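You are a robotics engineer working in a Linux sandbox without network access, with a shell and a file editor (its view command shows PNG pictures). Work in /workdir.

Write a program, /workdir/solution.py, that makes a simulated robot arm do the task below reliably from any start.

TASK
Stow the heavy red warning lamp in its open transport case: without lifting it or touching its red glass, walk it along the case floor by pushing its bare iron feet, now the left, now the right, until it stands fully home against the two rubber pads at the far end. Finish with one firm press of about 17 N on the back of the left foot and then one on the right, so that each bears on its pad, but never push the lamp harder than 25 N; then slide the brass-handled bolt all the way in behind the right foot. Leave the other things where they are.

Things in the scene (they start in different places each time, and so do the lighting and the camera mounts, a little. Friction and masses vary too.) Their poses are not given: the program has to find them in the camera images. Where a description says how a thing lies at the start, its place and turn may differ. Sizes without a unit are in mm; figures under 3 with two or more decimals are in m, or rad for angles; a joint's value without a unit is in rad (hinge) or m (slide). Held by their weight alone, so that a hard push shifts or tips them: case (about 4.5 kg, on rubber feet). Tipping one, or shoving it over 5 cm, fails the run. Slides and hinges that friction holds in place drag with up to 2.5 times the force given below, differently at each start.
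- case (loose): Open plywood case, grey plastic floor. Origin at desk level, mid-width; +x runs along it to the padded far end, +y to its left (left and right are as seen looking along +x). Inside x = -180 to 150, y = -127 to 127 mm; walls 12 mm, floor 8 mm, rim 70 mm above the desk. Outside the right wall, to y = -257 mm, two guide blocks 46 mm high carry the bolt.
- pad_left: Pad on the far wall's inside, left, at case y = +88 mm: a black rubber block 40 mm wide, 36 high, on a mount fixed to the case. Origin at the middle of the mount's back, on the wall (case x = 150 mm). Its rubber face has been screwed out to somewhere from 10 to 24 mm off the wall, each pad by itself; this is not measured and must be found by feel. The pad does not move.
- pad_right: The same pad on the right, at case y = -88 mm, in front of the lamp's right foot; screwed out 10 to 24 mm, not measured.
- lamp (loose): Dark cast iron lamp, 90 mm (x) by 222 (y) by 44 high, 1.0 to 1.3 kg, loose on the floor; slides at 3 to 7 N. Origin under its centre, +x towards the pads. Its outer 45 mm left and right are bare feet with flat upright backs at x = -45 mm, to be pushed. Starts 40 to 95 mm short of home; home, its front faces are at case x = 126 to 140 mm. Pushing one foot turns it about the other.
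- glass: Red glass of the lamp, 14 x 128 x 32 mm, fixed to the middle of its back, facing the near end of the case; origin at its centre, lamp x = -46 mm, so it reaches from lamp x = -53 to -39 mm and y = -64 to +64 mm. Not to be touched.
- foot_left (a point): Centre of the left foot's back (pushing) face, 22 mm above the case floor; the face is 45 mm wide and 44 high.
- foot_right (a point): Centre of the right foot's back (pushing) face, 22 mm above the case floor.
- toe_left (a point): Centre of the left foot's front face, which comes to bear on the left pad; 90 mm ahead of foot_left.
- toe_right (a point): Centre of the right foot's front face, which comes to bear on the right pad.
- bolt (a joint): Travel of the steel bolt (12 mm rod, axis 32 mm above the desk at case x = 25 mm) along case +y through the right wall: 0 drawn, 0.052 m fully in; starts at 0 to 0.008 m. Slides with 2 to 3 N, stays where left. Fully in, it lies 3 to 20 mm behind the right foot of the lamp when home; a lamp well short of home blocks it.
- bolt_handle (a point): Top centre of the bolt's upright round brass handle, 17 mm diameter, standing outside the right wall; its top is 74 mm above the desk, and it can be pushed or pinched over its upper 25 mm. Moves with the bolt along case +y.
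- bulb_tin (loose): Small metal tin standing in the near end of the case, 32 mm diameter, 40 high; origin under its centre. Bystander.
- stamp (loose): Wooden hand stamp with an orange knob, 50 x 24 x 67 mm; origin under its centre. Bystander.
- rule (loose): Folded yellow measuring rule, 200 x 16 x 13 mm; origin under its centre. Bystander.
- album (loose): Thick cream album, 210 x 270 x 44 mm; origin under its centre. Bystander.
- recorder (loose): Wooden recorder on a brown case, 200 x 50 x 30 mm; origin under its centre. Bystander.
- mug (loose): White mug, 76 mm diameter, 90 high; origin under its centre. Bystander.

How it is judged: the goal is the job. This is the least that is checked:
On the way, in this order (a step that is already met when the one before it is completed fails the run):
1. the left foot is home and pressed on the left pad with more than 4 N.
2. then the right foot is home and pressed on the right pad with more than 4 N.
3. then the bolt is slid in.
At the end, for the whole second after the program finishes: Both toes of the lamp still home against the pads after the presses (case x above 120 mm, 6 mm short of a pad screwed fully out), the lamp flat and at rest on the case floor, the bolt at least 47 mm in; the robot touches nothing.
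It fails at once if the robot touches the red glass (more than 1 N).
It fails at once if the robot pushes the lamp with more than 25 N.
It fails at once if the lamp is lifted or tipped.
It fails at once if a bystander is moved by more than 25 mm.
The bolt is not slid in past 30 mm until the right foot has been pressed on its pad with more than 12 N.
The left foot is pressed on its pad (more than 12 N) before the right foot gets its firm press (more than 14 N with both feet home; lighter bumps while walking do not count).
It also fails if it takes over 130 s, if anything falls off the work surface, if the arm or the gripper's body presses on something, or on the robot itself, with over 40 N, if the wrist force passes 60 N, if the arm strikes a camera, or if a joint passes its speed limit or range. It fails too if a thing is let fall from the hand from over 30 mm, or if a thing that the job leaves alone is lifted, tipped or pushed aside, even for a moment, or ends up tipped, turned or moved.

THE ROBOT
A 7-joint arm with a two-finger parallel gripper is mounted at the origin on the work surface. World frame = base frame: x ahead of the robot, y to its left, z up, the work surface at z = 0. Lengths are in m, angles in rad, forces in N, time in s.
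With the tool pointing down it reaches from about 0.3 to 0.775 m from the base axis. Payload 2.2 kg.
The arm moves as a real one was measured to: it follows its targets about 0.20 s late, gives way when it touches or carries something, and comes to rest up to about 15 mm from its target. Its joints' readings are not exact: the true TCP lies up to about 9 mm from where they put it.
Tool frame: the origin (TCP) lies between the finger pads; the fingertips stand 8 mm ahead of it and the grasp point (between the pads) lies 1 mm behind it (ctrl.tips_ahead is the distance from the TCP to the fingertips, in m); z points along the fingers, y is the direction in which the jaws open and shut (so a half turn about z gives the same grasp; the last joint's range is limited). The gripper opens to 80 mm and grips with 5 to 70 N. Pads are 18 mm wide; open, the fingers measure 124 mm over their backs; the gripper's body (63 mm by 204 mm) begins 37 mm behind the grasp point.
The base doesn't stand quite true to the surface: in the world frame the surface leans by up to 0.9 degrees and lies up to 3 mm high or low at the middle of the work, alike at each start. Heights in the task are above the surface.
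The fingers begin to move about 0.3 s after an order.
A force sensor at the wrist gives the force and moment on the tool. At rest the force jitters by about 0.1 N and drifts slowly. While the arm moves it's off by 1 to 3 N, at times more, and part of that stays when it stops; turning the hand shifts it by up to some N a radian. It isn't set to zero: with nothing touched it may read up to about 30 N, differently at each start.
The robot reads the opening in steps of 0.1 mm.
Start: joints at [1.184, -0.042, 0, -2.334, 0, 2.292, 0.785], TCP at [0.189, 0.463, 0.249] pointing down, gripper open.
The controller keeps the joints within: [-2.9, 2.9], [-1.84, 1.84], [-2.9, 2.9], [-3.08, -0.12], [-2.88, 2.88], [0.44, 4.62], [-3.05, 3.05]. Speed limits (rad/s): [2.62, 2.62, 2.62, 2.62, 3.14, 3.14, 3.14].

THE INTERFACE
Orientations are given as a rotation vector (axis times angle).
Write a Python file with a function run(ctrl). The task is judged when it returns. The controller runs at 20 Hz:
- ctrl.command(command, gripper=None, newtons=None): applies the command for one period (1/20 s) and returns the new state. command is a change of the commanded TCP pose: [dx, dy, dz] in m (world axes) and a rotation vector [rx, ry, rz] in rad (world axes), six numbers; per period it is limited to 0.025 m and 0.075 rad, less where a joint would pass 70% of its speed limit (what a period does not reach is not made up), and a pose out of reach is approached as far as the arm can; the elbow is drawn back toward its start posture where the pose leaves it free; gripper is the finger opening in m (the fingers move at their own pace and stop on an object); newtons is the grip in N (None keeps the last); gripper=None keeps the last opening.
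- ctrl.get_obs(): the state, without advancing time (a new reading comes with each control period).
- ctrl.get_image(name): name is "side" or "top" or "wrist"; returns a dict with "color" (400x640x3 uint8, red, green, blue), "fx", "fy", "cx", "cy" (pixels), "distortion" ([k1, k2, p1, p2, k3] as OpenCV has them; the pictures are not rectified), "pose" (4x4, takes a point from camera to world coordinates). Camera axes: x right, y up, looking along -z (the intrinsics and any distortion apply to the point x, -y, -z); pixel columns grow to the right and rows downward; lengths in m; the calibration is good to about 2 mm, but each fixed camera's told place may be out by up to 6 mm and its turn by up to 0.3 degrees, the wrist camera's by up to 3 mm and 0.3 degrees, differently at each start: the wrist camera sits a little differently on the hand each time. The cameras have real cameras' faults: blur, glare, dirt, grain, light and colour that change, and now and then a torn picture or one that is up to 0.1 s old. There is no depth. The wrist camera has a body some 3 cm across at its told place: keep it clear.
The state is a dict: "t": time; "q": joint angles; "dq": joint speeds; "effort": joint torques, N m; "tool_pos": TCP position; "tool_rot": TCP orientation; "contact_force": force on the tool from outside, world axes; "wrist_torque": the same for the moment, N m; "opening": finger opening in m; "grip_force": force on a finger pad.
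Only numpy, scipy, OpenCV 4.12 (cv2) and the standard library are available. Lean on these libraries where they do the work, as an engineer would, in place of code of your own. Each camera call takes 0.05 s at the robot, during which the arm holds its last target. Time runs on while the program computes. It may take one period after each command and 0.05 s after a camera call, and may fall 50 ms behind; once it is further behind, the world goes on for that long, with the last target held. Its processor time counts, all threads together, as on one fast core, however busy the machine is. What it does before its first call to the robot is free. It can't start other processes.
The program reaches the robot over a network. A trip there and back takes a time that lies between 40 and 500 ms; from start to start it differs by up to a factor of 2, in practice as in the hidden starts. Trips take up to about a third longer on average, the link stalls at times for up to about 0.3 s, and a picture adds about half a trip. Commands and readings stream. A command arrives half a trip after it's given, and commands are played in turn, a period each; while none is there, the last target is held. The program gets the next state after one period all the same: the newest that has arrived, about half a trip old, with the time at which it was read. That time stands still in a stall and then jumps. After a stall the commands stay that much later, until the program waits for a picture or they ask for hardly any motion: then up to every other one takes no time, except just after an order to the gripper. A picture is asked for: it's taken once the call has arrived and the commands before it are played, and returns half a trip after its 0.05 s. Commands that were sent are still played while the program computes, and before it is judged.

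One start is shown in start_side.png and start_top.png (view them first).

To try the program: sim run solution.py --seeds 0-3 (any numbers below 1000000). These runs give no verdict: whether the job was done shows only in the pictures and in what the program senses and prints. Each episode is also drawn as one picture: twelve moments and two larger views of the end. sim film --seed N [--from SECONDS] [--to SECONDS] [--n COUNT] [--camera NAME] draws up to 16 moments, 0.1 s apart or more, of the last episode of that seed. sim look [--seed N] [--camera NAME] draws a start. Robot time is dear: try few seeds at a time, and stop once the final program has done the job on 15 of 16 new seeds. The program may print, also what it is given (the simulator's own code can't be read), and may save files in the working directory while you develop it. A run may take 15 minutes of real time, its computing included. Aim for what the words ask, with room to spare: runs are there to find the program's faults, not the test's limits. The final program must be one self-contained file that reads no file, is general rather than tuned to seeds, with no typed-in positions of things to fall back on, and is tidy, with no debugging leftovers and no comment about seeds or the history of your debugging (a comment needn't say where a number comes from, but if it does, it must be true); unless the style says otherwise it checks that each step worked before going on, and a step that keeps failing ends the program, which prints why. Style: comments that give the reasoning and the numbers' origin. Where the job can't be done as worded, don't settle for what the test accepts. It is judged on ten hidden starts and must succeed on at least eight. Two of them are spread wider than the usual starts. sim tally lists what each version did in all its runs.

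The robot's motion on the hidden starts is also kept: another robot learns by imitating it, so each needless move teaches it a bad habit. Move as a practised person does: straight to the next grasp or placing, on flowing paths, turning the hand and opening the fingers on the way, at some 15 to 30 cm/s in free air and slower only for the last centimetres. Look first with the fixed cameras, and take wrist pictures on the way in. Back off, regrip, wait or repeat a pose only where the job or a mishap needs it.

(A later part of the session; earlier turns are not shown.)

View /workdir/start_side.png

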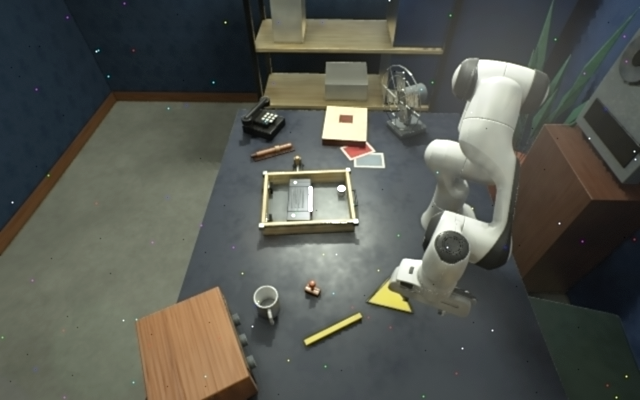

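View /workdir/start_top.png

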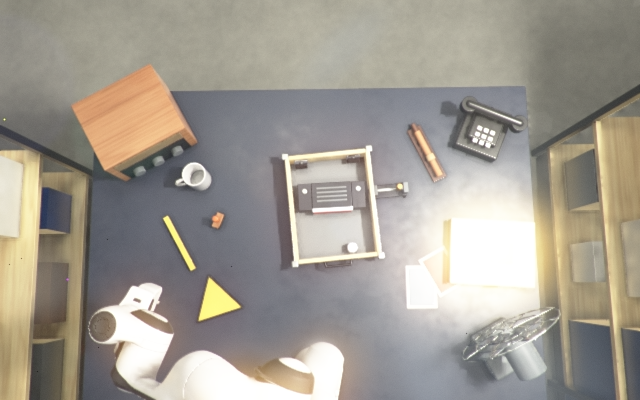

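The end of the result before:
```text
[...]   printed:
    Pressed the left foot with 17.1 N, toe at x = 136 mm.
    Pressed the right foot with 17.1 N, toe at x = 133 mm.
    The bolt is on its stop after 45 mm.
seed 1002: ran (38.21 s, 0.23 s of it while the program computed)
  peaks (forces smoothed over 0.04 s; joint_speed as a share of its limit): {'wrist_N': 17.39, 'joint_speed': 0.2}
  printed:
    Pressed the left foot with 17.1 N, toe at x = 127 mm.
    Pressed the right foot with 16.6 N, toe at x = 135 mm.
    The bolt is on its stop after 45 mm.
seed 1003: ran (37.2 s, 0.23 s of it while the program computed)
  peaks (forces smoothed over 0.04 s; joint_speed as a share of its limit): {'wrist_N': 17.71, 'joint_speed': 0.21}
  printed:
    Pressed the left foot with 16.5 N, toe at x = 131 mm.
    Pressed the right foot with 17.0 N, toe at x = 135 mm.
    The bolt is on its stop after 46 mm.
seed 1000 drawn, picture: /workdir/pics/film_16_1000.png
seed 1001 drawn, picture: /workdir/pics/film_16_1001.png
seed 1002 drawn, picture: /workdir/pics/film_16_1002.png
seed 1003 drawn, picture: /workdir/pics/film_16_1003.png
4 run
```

```bash
cd /workdir; sim run solution.py --seeds 1004-1009 | grep -v drawn; sim run solution.py --seeds 1010-1015 | grep -v drawn
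python3 - <<'E'
import cv2,glob,numpy as np
for k in(0,1):
    T=[]
    for s in range(1000+8*k,1008+8*k):
        I=cv2.imread(glob.glob(f'/workdir/pics/film_*_{s}.png')[0]);T.append(np.hstack([cv2.resize(I[:225,:300],(300,225)).repeat(1,0)[:0].reshape(0,300,3) if 0 else np.vstack([I[:225,:300],I[450:675,900:]]),cv2.resize(I[675:,:600],(300,450))[:, :0],I[675:,:330],I[675:,720:1080]]))
    cv2.imwrite(f'/workdir/e{k}.png',np.vstack([np.hstack(T[i:i+2]) for i in range(0,8,2)]))
E
```

View /workdir/e0.png

View /workdir/e1.png

```text
seed 1004: ran (42.07 s, 0.23 s of it while the program computed)
  peaks (forces smoothed over 0.04 s; joint_speed as a share of its limit): {'wrist_N': 17.34, 'joint_speed': 0.21}
  printed:
    Pressed the left foot with 16.8 N, toe at x = 130 mm.
    Pressed the right foot with 16.9 N, toe at x = 134 mm.
    The bolt is on its stop after 46 mm.
seed 1005: ran (36.38 s, 0.23 s of it while the program computed)
  peaks (forces smoothed over 0.04 s; joint_speed as a share of its limit): {'wrist_N': 17.97, 'joint_speed': 0.23}
  printed:
    Pressed the left foot with 17.2 N, toe at x = 130 mm.
    Pressed the right foot with 16.3 N, toe at x = 131 mm.
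    The bolt is on its stop after 46 mm.
seed 1006: ran (36.67 s, 0.23 s of it while the program computed)
  peaks (forces smoothed over 0.04 s; joint_speed as a share of its limit): {'wrist_N': 17.86, 'joint_speed': 0.2}
  printed:
    Pressed the left foot with 16.6 N, toe at x = 130 mm.
    Pressed the right foot with 16.5 N, toe at x = 125 mm.
    The bolt is on its stop after 48 mm.
seed 1007: ran (35.73 s, 0.23 s of it while the program computed)
  peaks (forces smoothed over 0.04 s; joint_speed as a share of its limit): {'wrist_N': 19.43, 'joint_speed': 0.2}
  printed:
    Pressed the left foot with 16.4 N, toe at x = 129 mm.
    Pressed the right foot with 18.2 N, toe at x = 123 mm.
    The bolt is on its stop after 48 mm.
seed 1008: ran (35.33 s, 0.2 s of it while the program computed)
  peaks (forces smoothed over 0.04 s; joint_speed as a share of its limit): {'wrist_N': 17.91, 'joint_speed': 0.18}
  printed:
    Pressed the left foot with 17.1 N, toe at x = 135 mm.
    Pressed the right foot with 17.0 N, toe at x = 132 mm.
    The bolt is on its stop after 48 mm.
seed 1009: ran (36.08 s, 0.21 s of it while the program computed)
  peaks (forces smoothed over 0.04 s; joint_speed as a share of its limit): {'wrist_N': 18.22, 'joint_speed': 0.19}
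  printed:
    Pressed the left foot with 16.4 N, toe at x = 136 mm.
    Pressed the right foot with 16.6 N, toe at x = 135 mm.
    The bolt is on its stop after 44 mm.
6 run
seed 1010: ran (33.84 s, 0.29 s of it while the program computed)
  peaks (forces smoothed over 0.04 s; joint_speed as a share of its limit): {'wrist_N': 17.5, 'joint_speed': 0.21}
  printed:
    Pressed the left foot with 16.9 N, toe at x = 125 mm.
    Pressed the right foot with 17.0 N, toe at x = 129 mm.
    The bolt is on its stop after 51 mm.
seed 1011: ran (38.75 s, 0.34 s of it while the program computed)
  peaks (forces smoothed over 0.04 s; joint_speed as a share of its limit): {'wrist_N': 17.57, 'joint_speed': 0.2}
  printed:
    Pressed the left foot with 16.8 N, toe at x = 135 mm.
    Pressed the right foot with 17.3 N, toe at x = 136 mm.
    The bolt is on its stop after 45 mm.
seed 1012: ran (36.84 s, 0.22 s of it while the program computed)
  peaks (forces smoothed over 0.04 s; joint_speed as a share of its limit): {'wrist_N': 17.9, 'joint_speed': 0.21}
  printed:
    Pressed the left foot with 16.3 N, toe at x = 132 mm.
    Pressed the right foot with 16.7 N, toe at x = 128 mm.
    The bolt is on its stop after 47 mm.
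seed 1013: ran (34.64 s, 0.37 s of it while the program computed)
  peaks (forces smoothed over 0.04 s; joint_speed as a share of its limit): {'wrist_N': 18.12, 'joint_speed': 0.2}
  printed:
    Pressed the left foot with 17.2 N, toe at x = 130 mm.
    Pressed the right foot with 17.0 N, toe at x = 134 mm.
    The bolt is on its stop after 46 mm.
seed 1014: ran (38.41 s, 0.29 s of it while the program computed)
  peaks (forces smoothed over 0.04 s; joint_speed as a share of its limit): {'wrist_N': 17.61, 'joint_speed': 0.21}
  printed:
    Pressed the left foot with 16.8 N, toe at x = 134 mm.
    Pressed the right foot with 16.9 N, toe at x = 132 mm.
    The bolt is on its stop after 49 mm.
seed 1015: ran (38.5 s, 0.25 s of it while the program computed)
  peaks (forces smoothed over 0.04 s; joint_speed as a share of its limit): {'wrist_N': 18.21, 'joint_speed': 0.19}
  printed:
    Pressed the left foot with 18.2 N, toe at x = 129 mm.
    Pressed the right foot with 17.5 N, toe at x = 129 mm.
    The bolt is on its stop after 44 mm.
6 run
```

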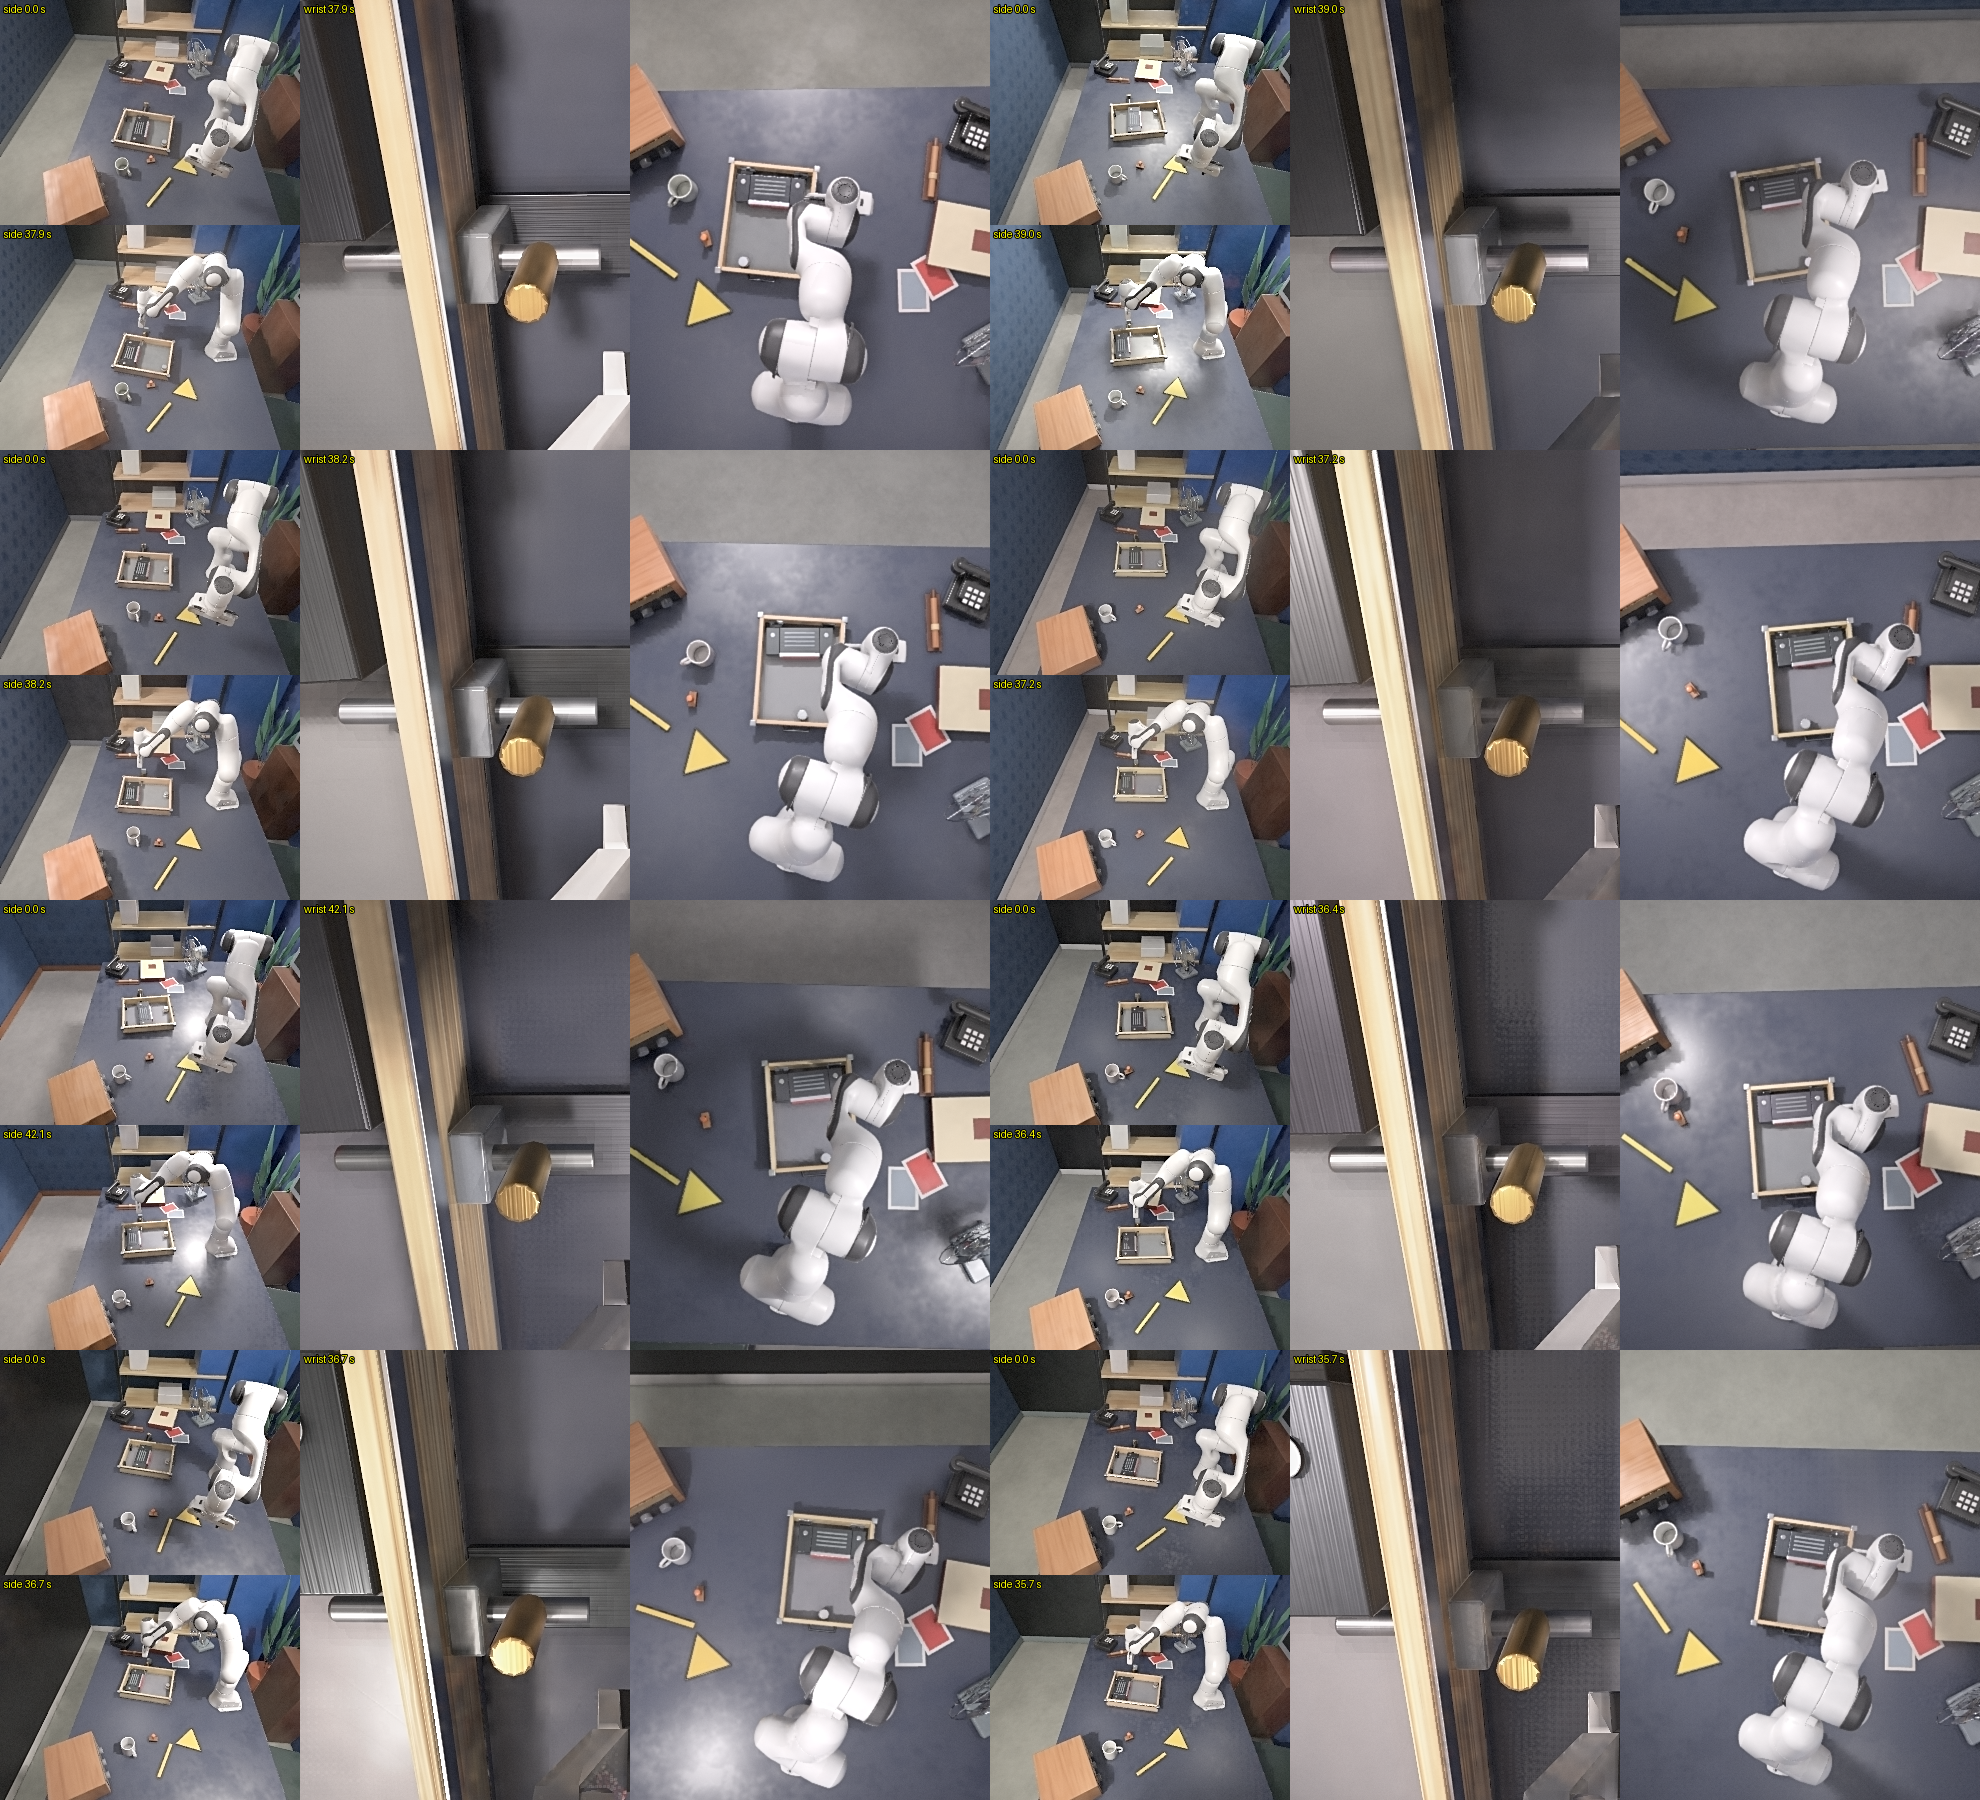

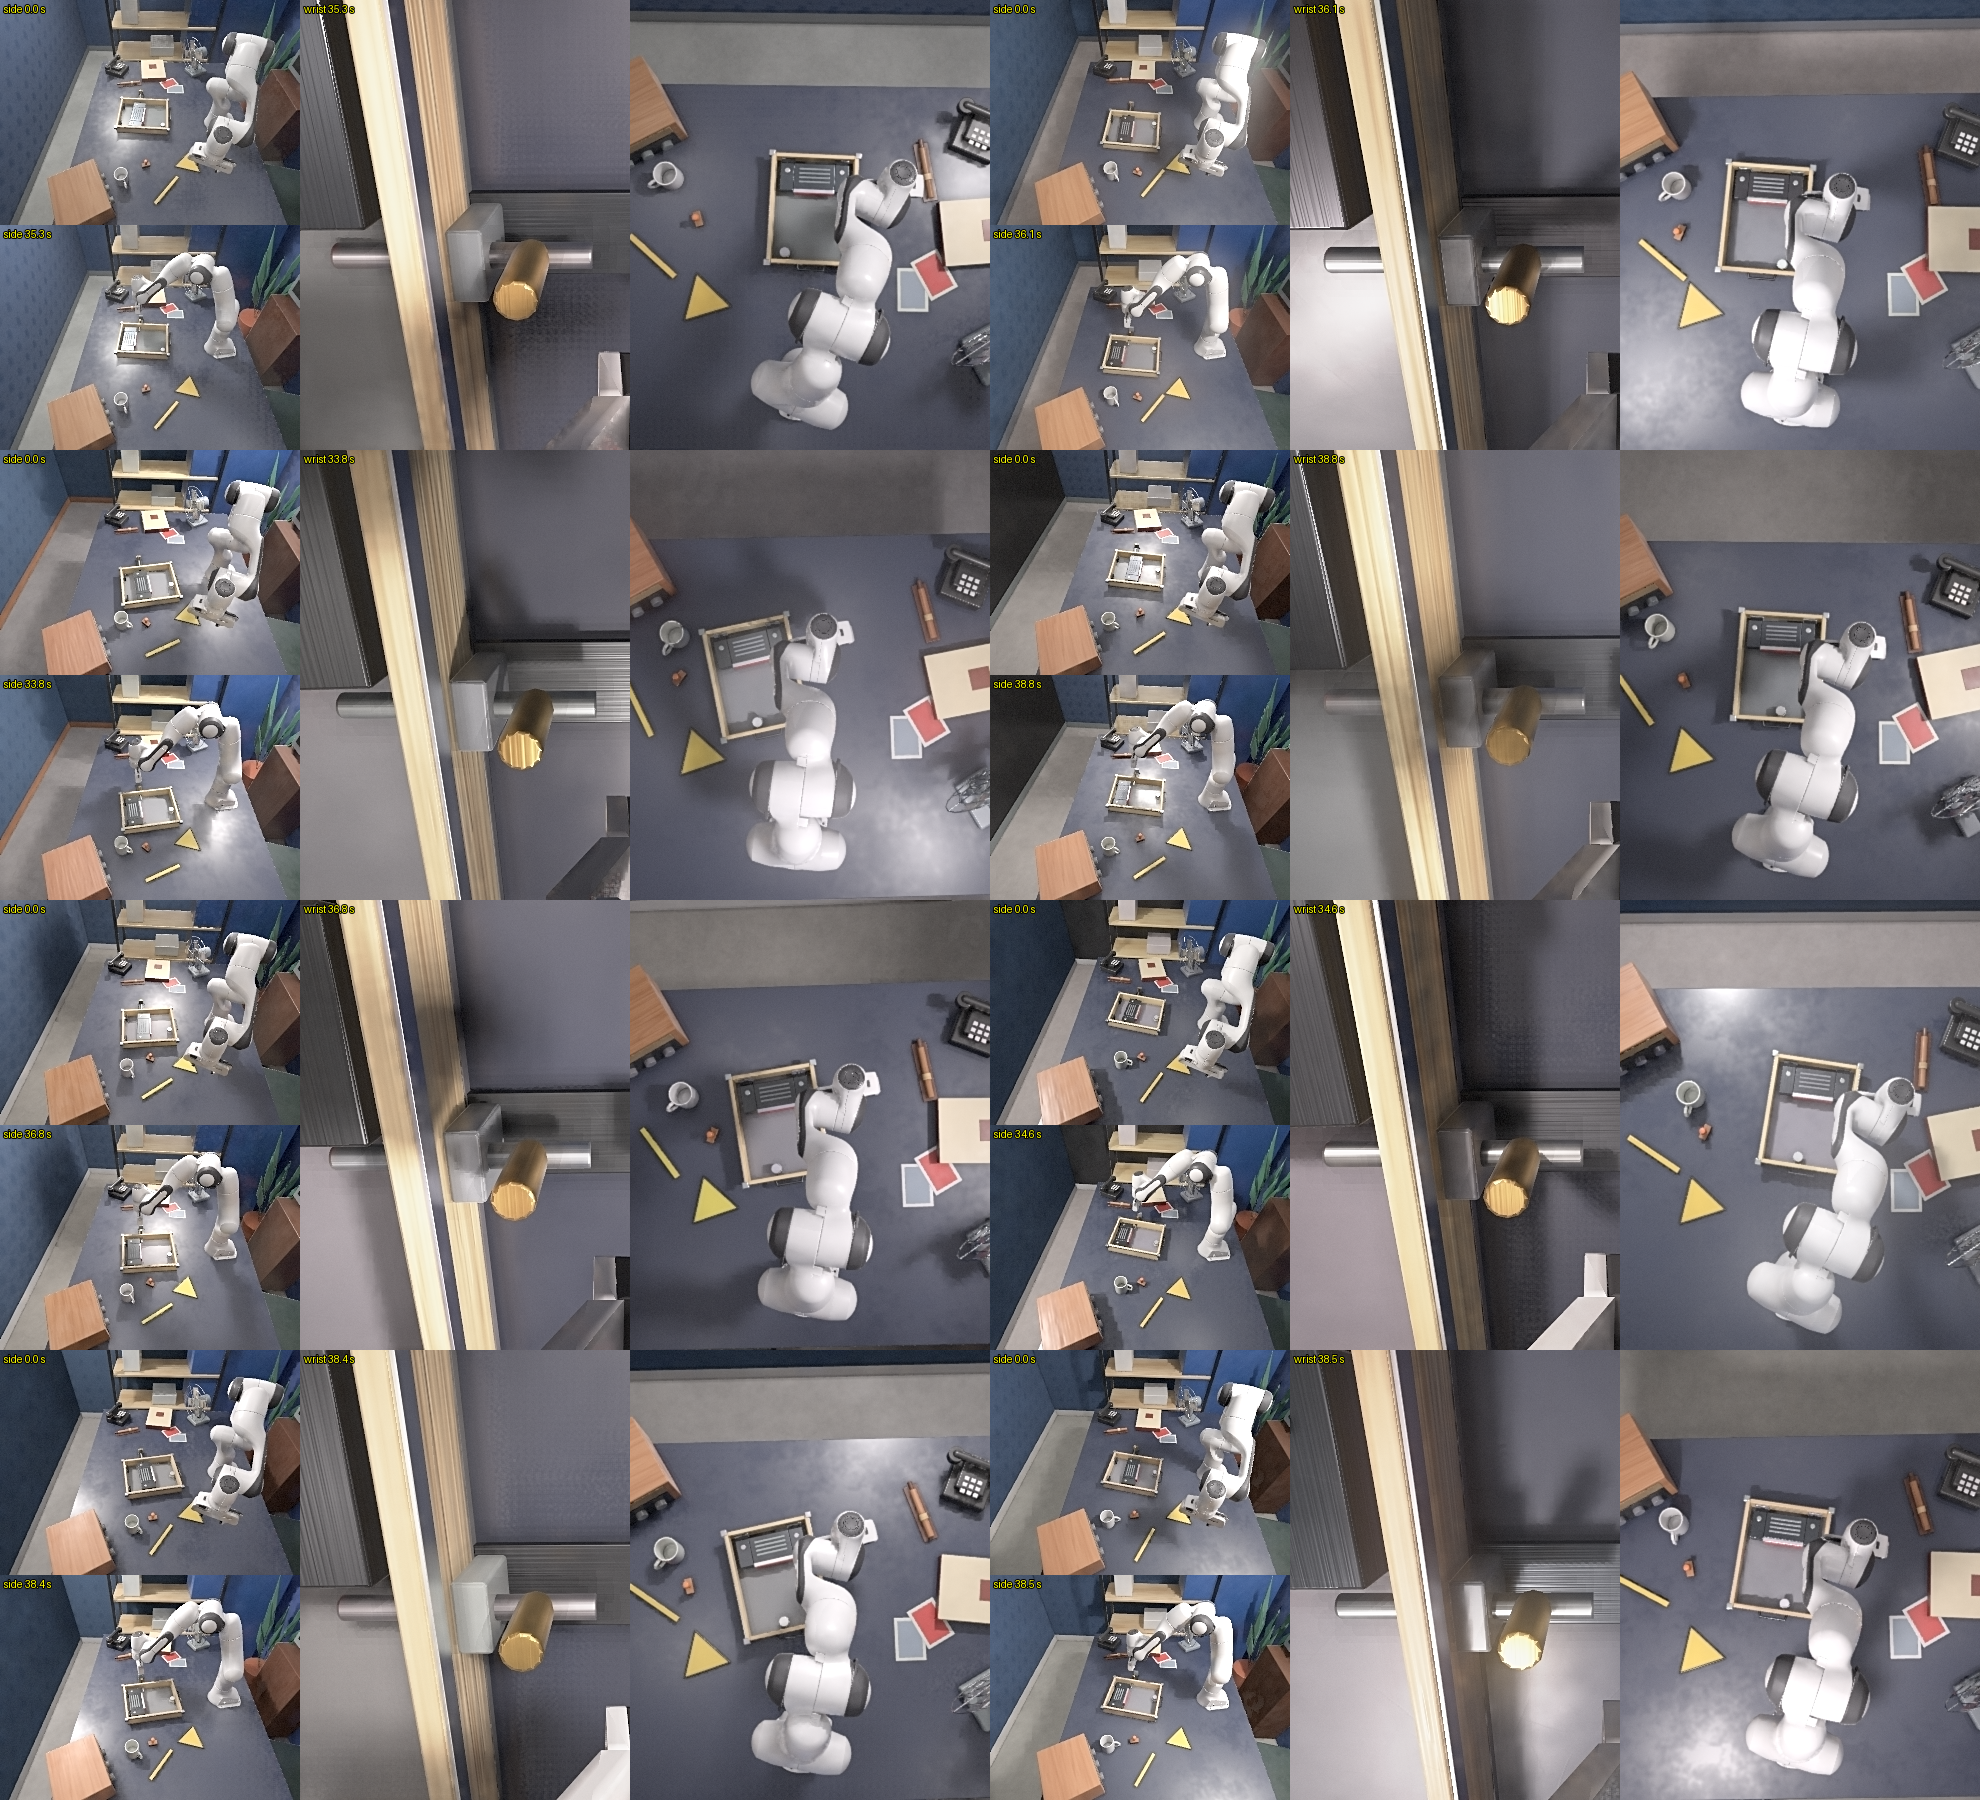

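```bash
cd /workdir; sim tally; sed -n 1,62p solution.py; grep -n -i "seed\|debug\|open(" solution.py; wc -l solution.py
```

```text
version 1, probe.py: 1 runs, on seeds 0; peak wrist force 1 N, highest fall 0 mm, largest shift of a thing to be left alone 0 mm
version 2, dbg.py: 1 runs, on seeds 1; peak wrist force 29 N, highest fall 0 mm, largest shift of a thing to be left alone 0 mm
version 3, dbg.py: 1 runs, on seeds 2; peak wrist force 18 N, highest fall 0 mm, largest shift of a thing to be left alone 0 mm
version 4, dbg.py: 4 runs, on seeds 120,123,126,132; peak wrist force 19 N, highest fall 0 mm, largest shift of a thing to be left alone 0 mm
version 5, dbg.py: 1 runs, on seeds 132; peak wrist force 17 N, highest fall 0 mm, largest shift of a thing to be left alone 0 mm
version 6, dbg.py: 3 runs, on seeds 3-5; peak wrist force 18 N, highest fall 0 mm, largest shift of a thing to be left alone 0 mm
version 7, dbg.py: 1 runs, on seeds 6; peak wrist force 18 N, highest fall 0 mm, largest shift of a thing to be left alone 0 mm
version 8, solution.py as it stands: 16 runs, on seeds 1000-1015; peak wrist force 19 N, highest fall 0 mm, largest shift of a thing to be left alone 0 mm
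"""Walk the warning lamp home in its case, press each foot on its pad, and shoot the bolt.

The top camera gives the case and, within it, the lamp and the bolt's handle. One wrist picture
of the lamp on the way in ties that layout to the arm's own readings, whose errors then cancel.
The shut fingers push with their flat side, hopping over the glass from foot to foot. The pads
and the bolt's end stop are found by feel. Positions are in the case frame unless said otherwise.
"""
import cv2
import numpy as np
from scipy.ndimage import gaussian_filter1d
from scipy.optimize import least_squares
from scipy.spatial.transform import Rotation

MM = 1e-3
X, Y, Z = 0, 1, 2
LEFT, RIGHT = 1, -1
NAME = {LEFT: "left", RIGHT: "right"}

# ---- Sizes from the task description ----
RIM_Z, WALL = 70 * MM, 12 * MM
INSIDE_X, INSIDE_Y = (-180 * MM, 150 * MM), 127 * MM
LAMP_TOP = 52 * MM                      # 8 mm floor + 44 mm lamp
LAMP_HALF_X, LAMP_HALF_Y = 45 * MM, 111 * MM
FOOT_Y = 88.5 * MM                      # middle of a foot, in the lamp's frame
PAD_NEAR, PAD_FAR = 126 * MM, 140 * MM  # range of a pad's face
BOLT_X, BOLT_TRAVEL, BOLT_START = 25 * MM, 52 * MM, 8 * MM
BOLT_SPAN = (-257 * MM, -139 * MM)      # the handle stands between outer guide block and wall
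HANDLE_TOP, HANDLE_RADIUS = 74 * MM, 8.5 * MM

# ---- The arm and hand ----
DT = 0.05
ARM_LAG = 0.25          # the stated 0.2 s, plus the period in which a command is played
COMPLIANCE = 2.0 * MM   # per newton; measured by pressing on a pad
SLACK = 6 * MM          # measured: friction keeps the tip this far behind its target in a push
RISE = 0.25             # measured: a blocked push in x also bears down, unless its target climbs
                        # about 0.3 mm per mm; a little less keeps the lamp held on the floor
FOOT_TRIM = (0, 0, -2 * MM)         # measured: behind a foot the tip stays high of its target,
BOLT_TRIM = (4 * MM, 0, 0)          # and beside the handle it hangs back in x
BOLT_DRIFT = 5 * MM     # measured: the tip creeps this far forward while it slides the bolt
FINGER_HALF = (9 * MM, 14 * MM)     # shut fingertips along x and y; y measured in wrist pictures
DOWN = Rotation.from_euler("x", np.pi)

# ---- The plan ----
PUSH_Z = 33 * MM        # fingertips 19 mm down the foot's back, gripper's body 9 mm above the rim
PUSH_Y = 93 * MM        # in line with the pad, and the fingers 15 mm clear of the glass
MAX_Y = 100 * MM        # the fingers are 22 mm half wide at the rim: this leaves 5 mm to the wall
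HOP_Z = 78 * MM         # 26 mm over the lamp, of which the arm's lag uses up to 10
BOLT_Z = 58 * MM        # between the guide blocks' top (46 mm) and the handle's (74 mm)
CLEAR_Z = 102 * MM      # well over rim and handle
LOOK_Z = 110 * MM       # clear of the rim even with the top camera's error in height
STANDOFF = 20 * MM      # the fingers come down this far short of what they are to push
MAX_LEAD = 32 * MM      # one foot ahead of the other: 10 degrees, the lamp still clear of the walls
FREE_SPEED, PUSH_SPEED, CREEP_SPEED = 0.27, 0.045, 0.012
TOUCH_FORCE = 10.0      # above the lamp's drag (7 N at most), below a firm press (14 N)
PRESS_FORCE = 17.5      # the press ends on coming within FORCE_BAND of this
BOLT_FORCE = 14.0       # well above the bolt's drag (7.5 N at most)
FORCE_BAND = 1.5
TRIES = 3


class Failure(Exception):
    """A step that cannot be completed; the message says why."""
578 solution.py
```

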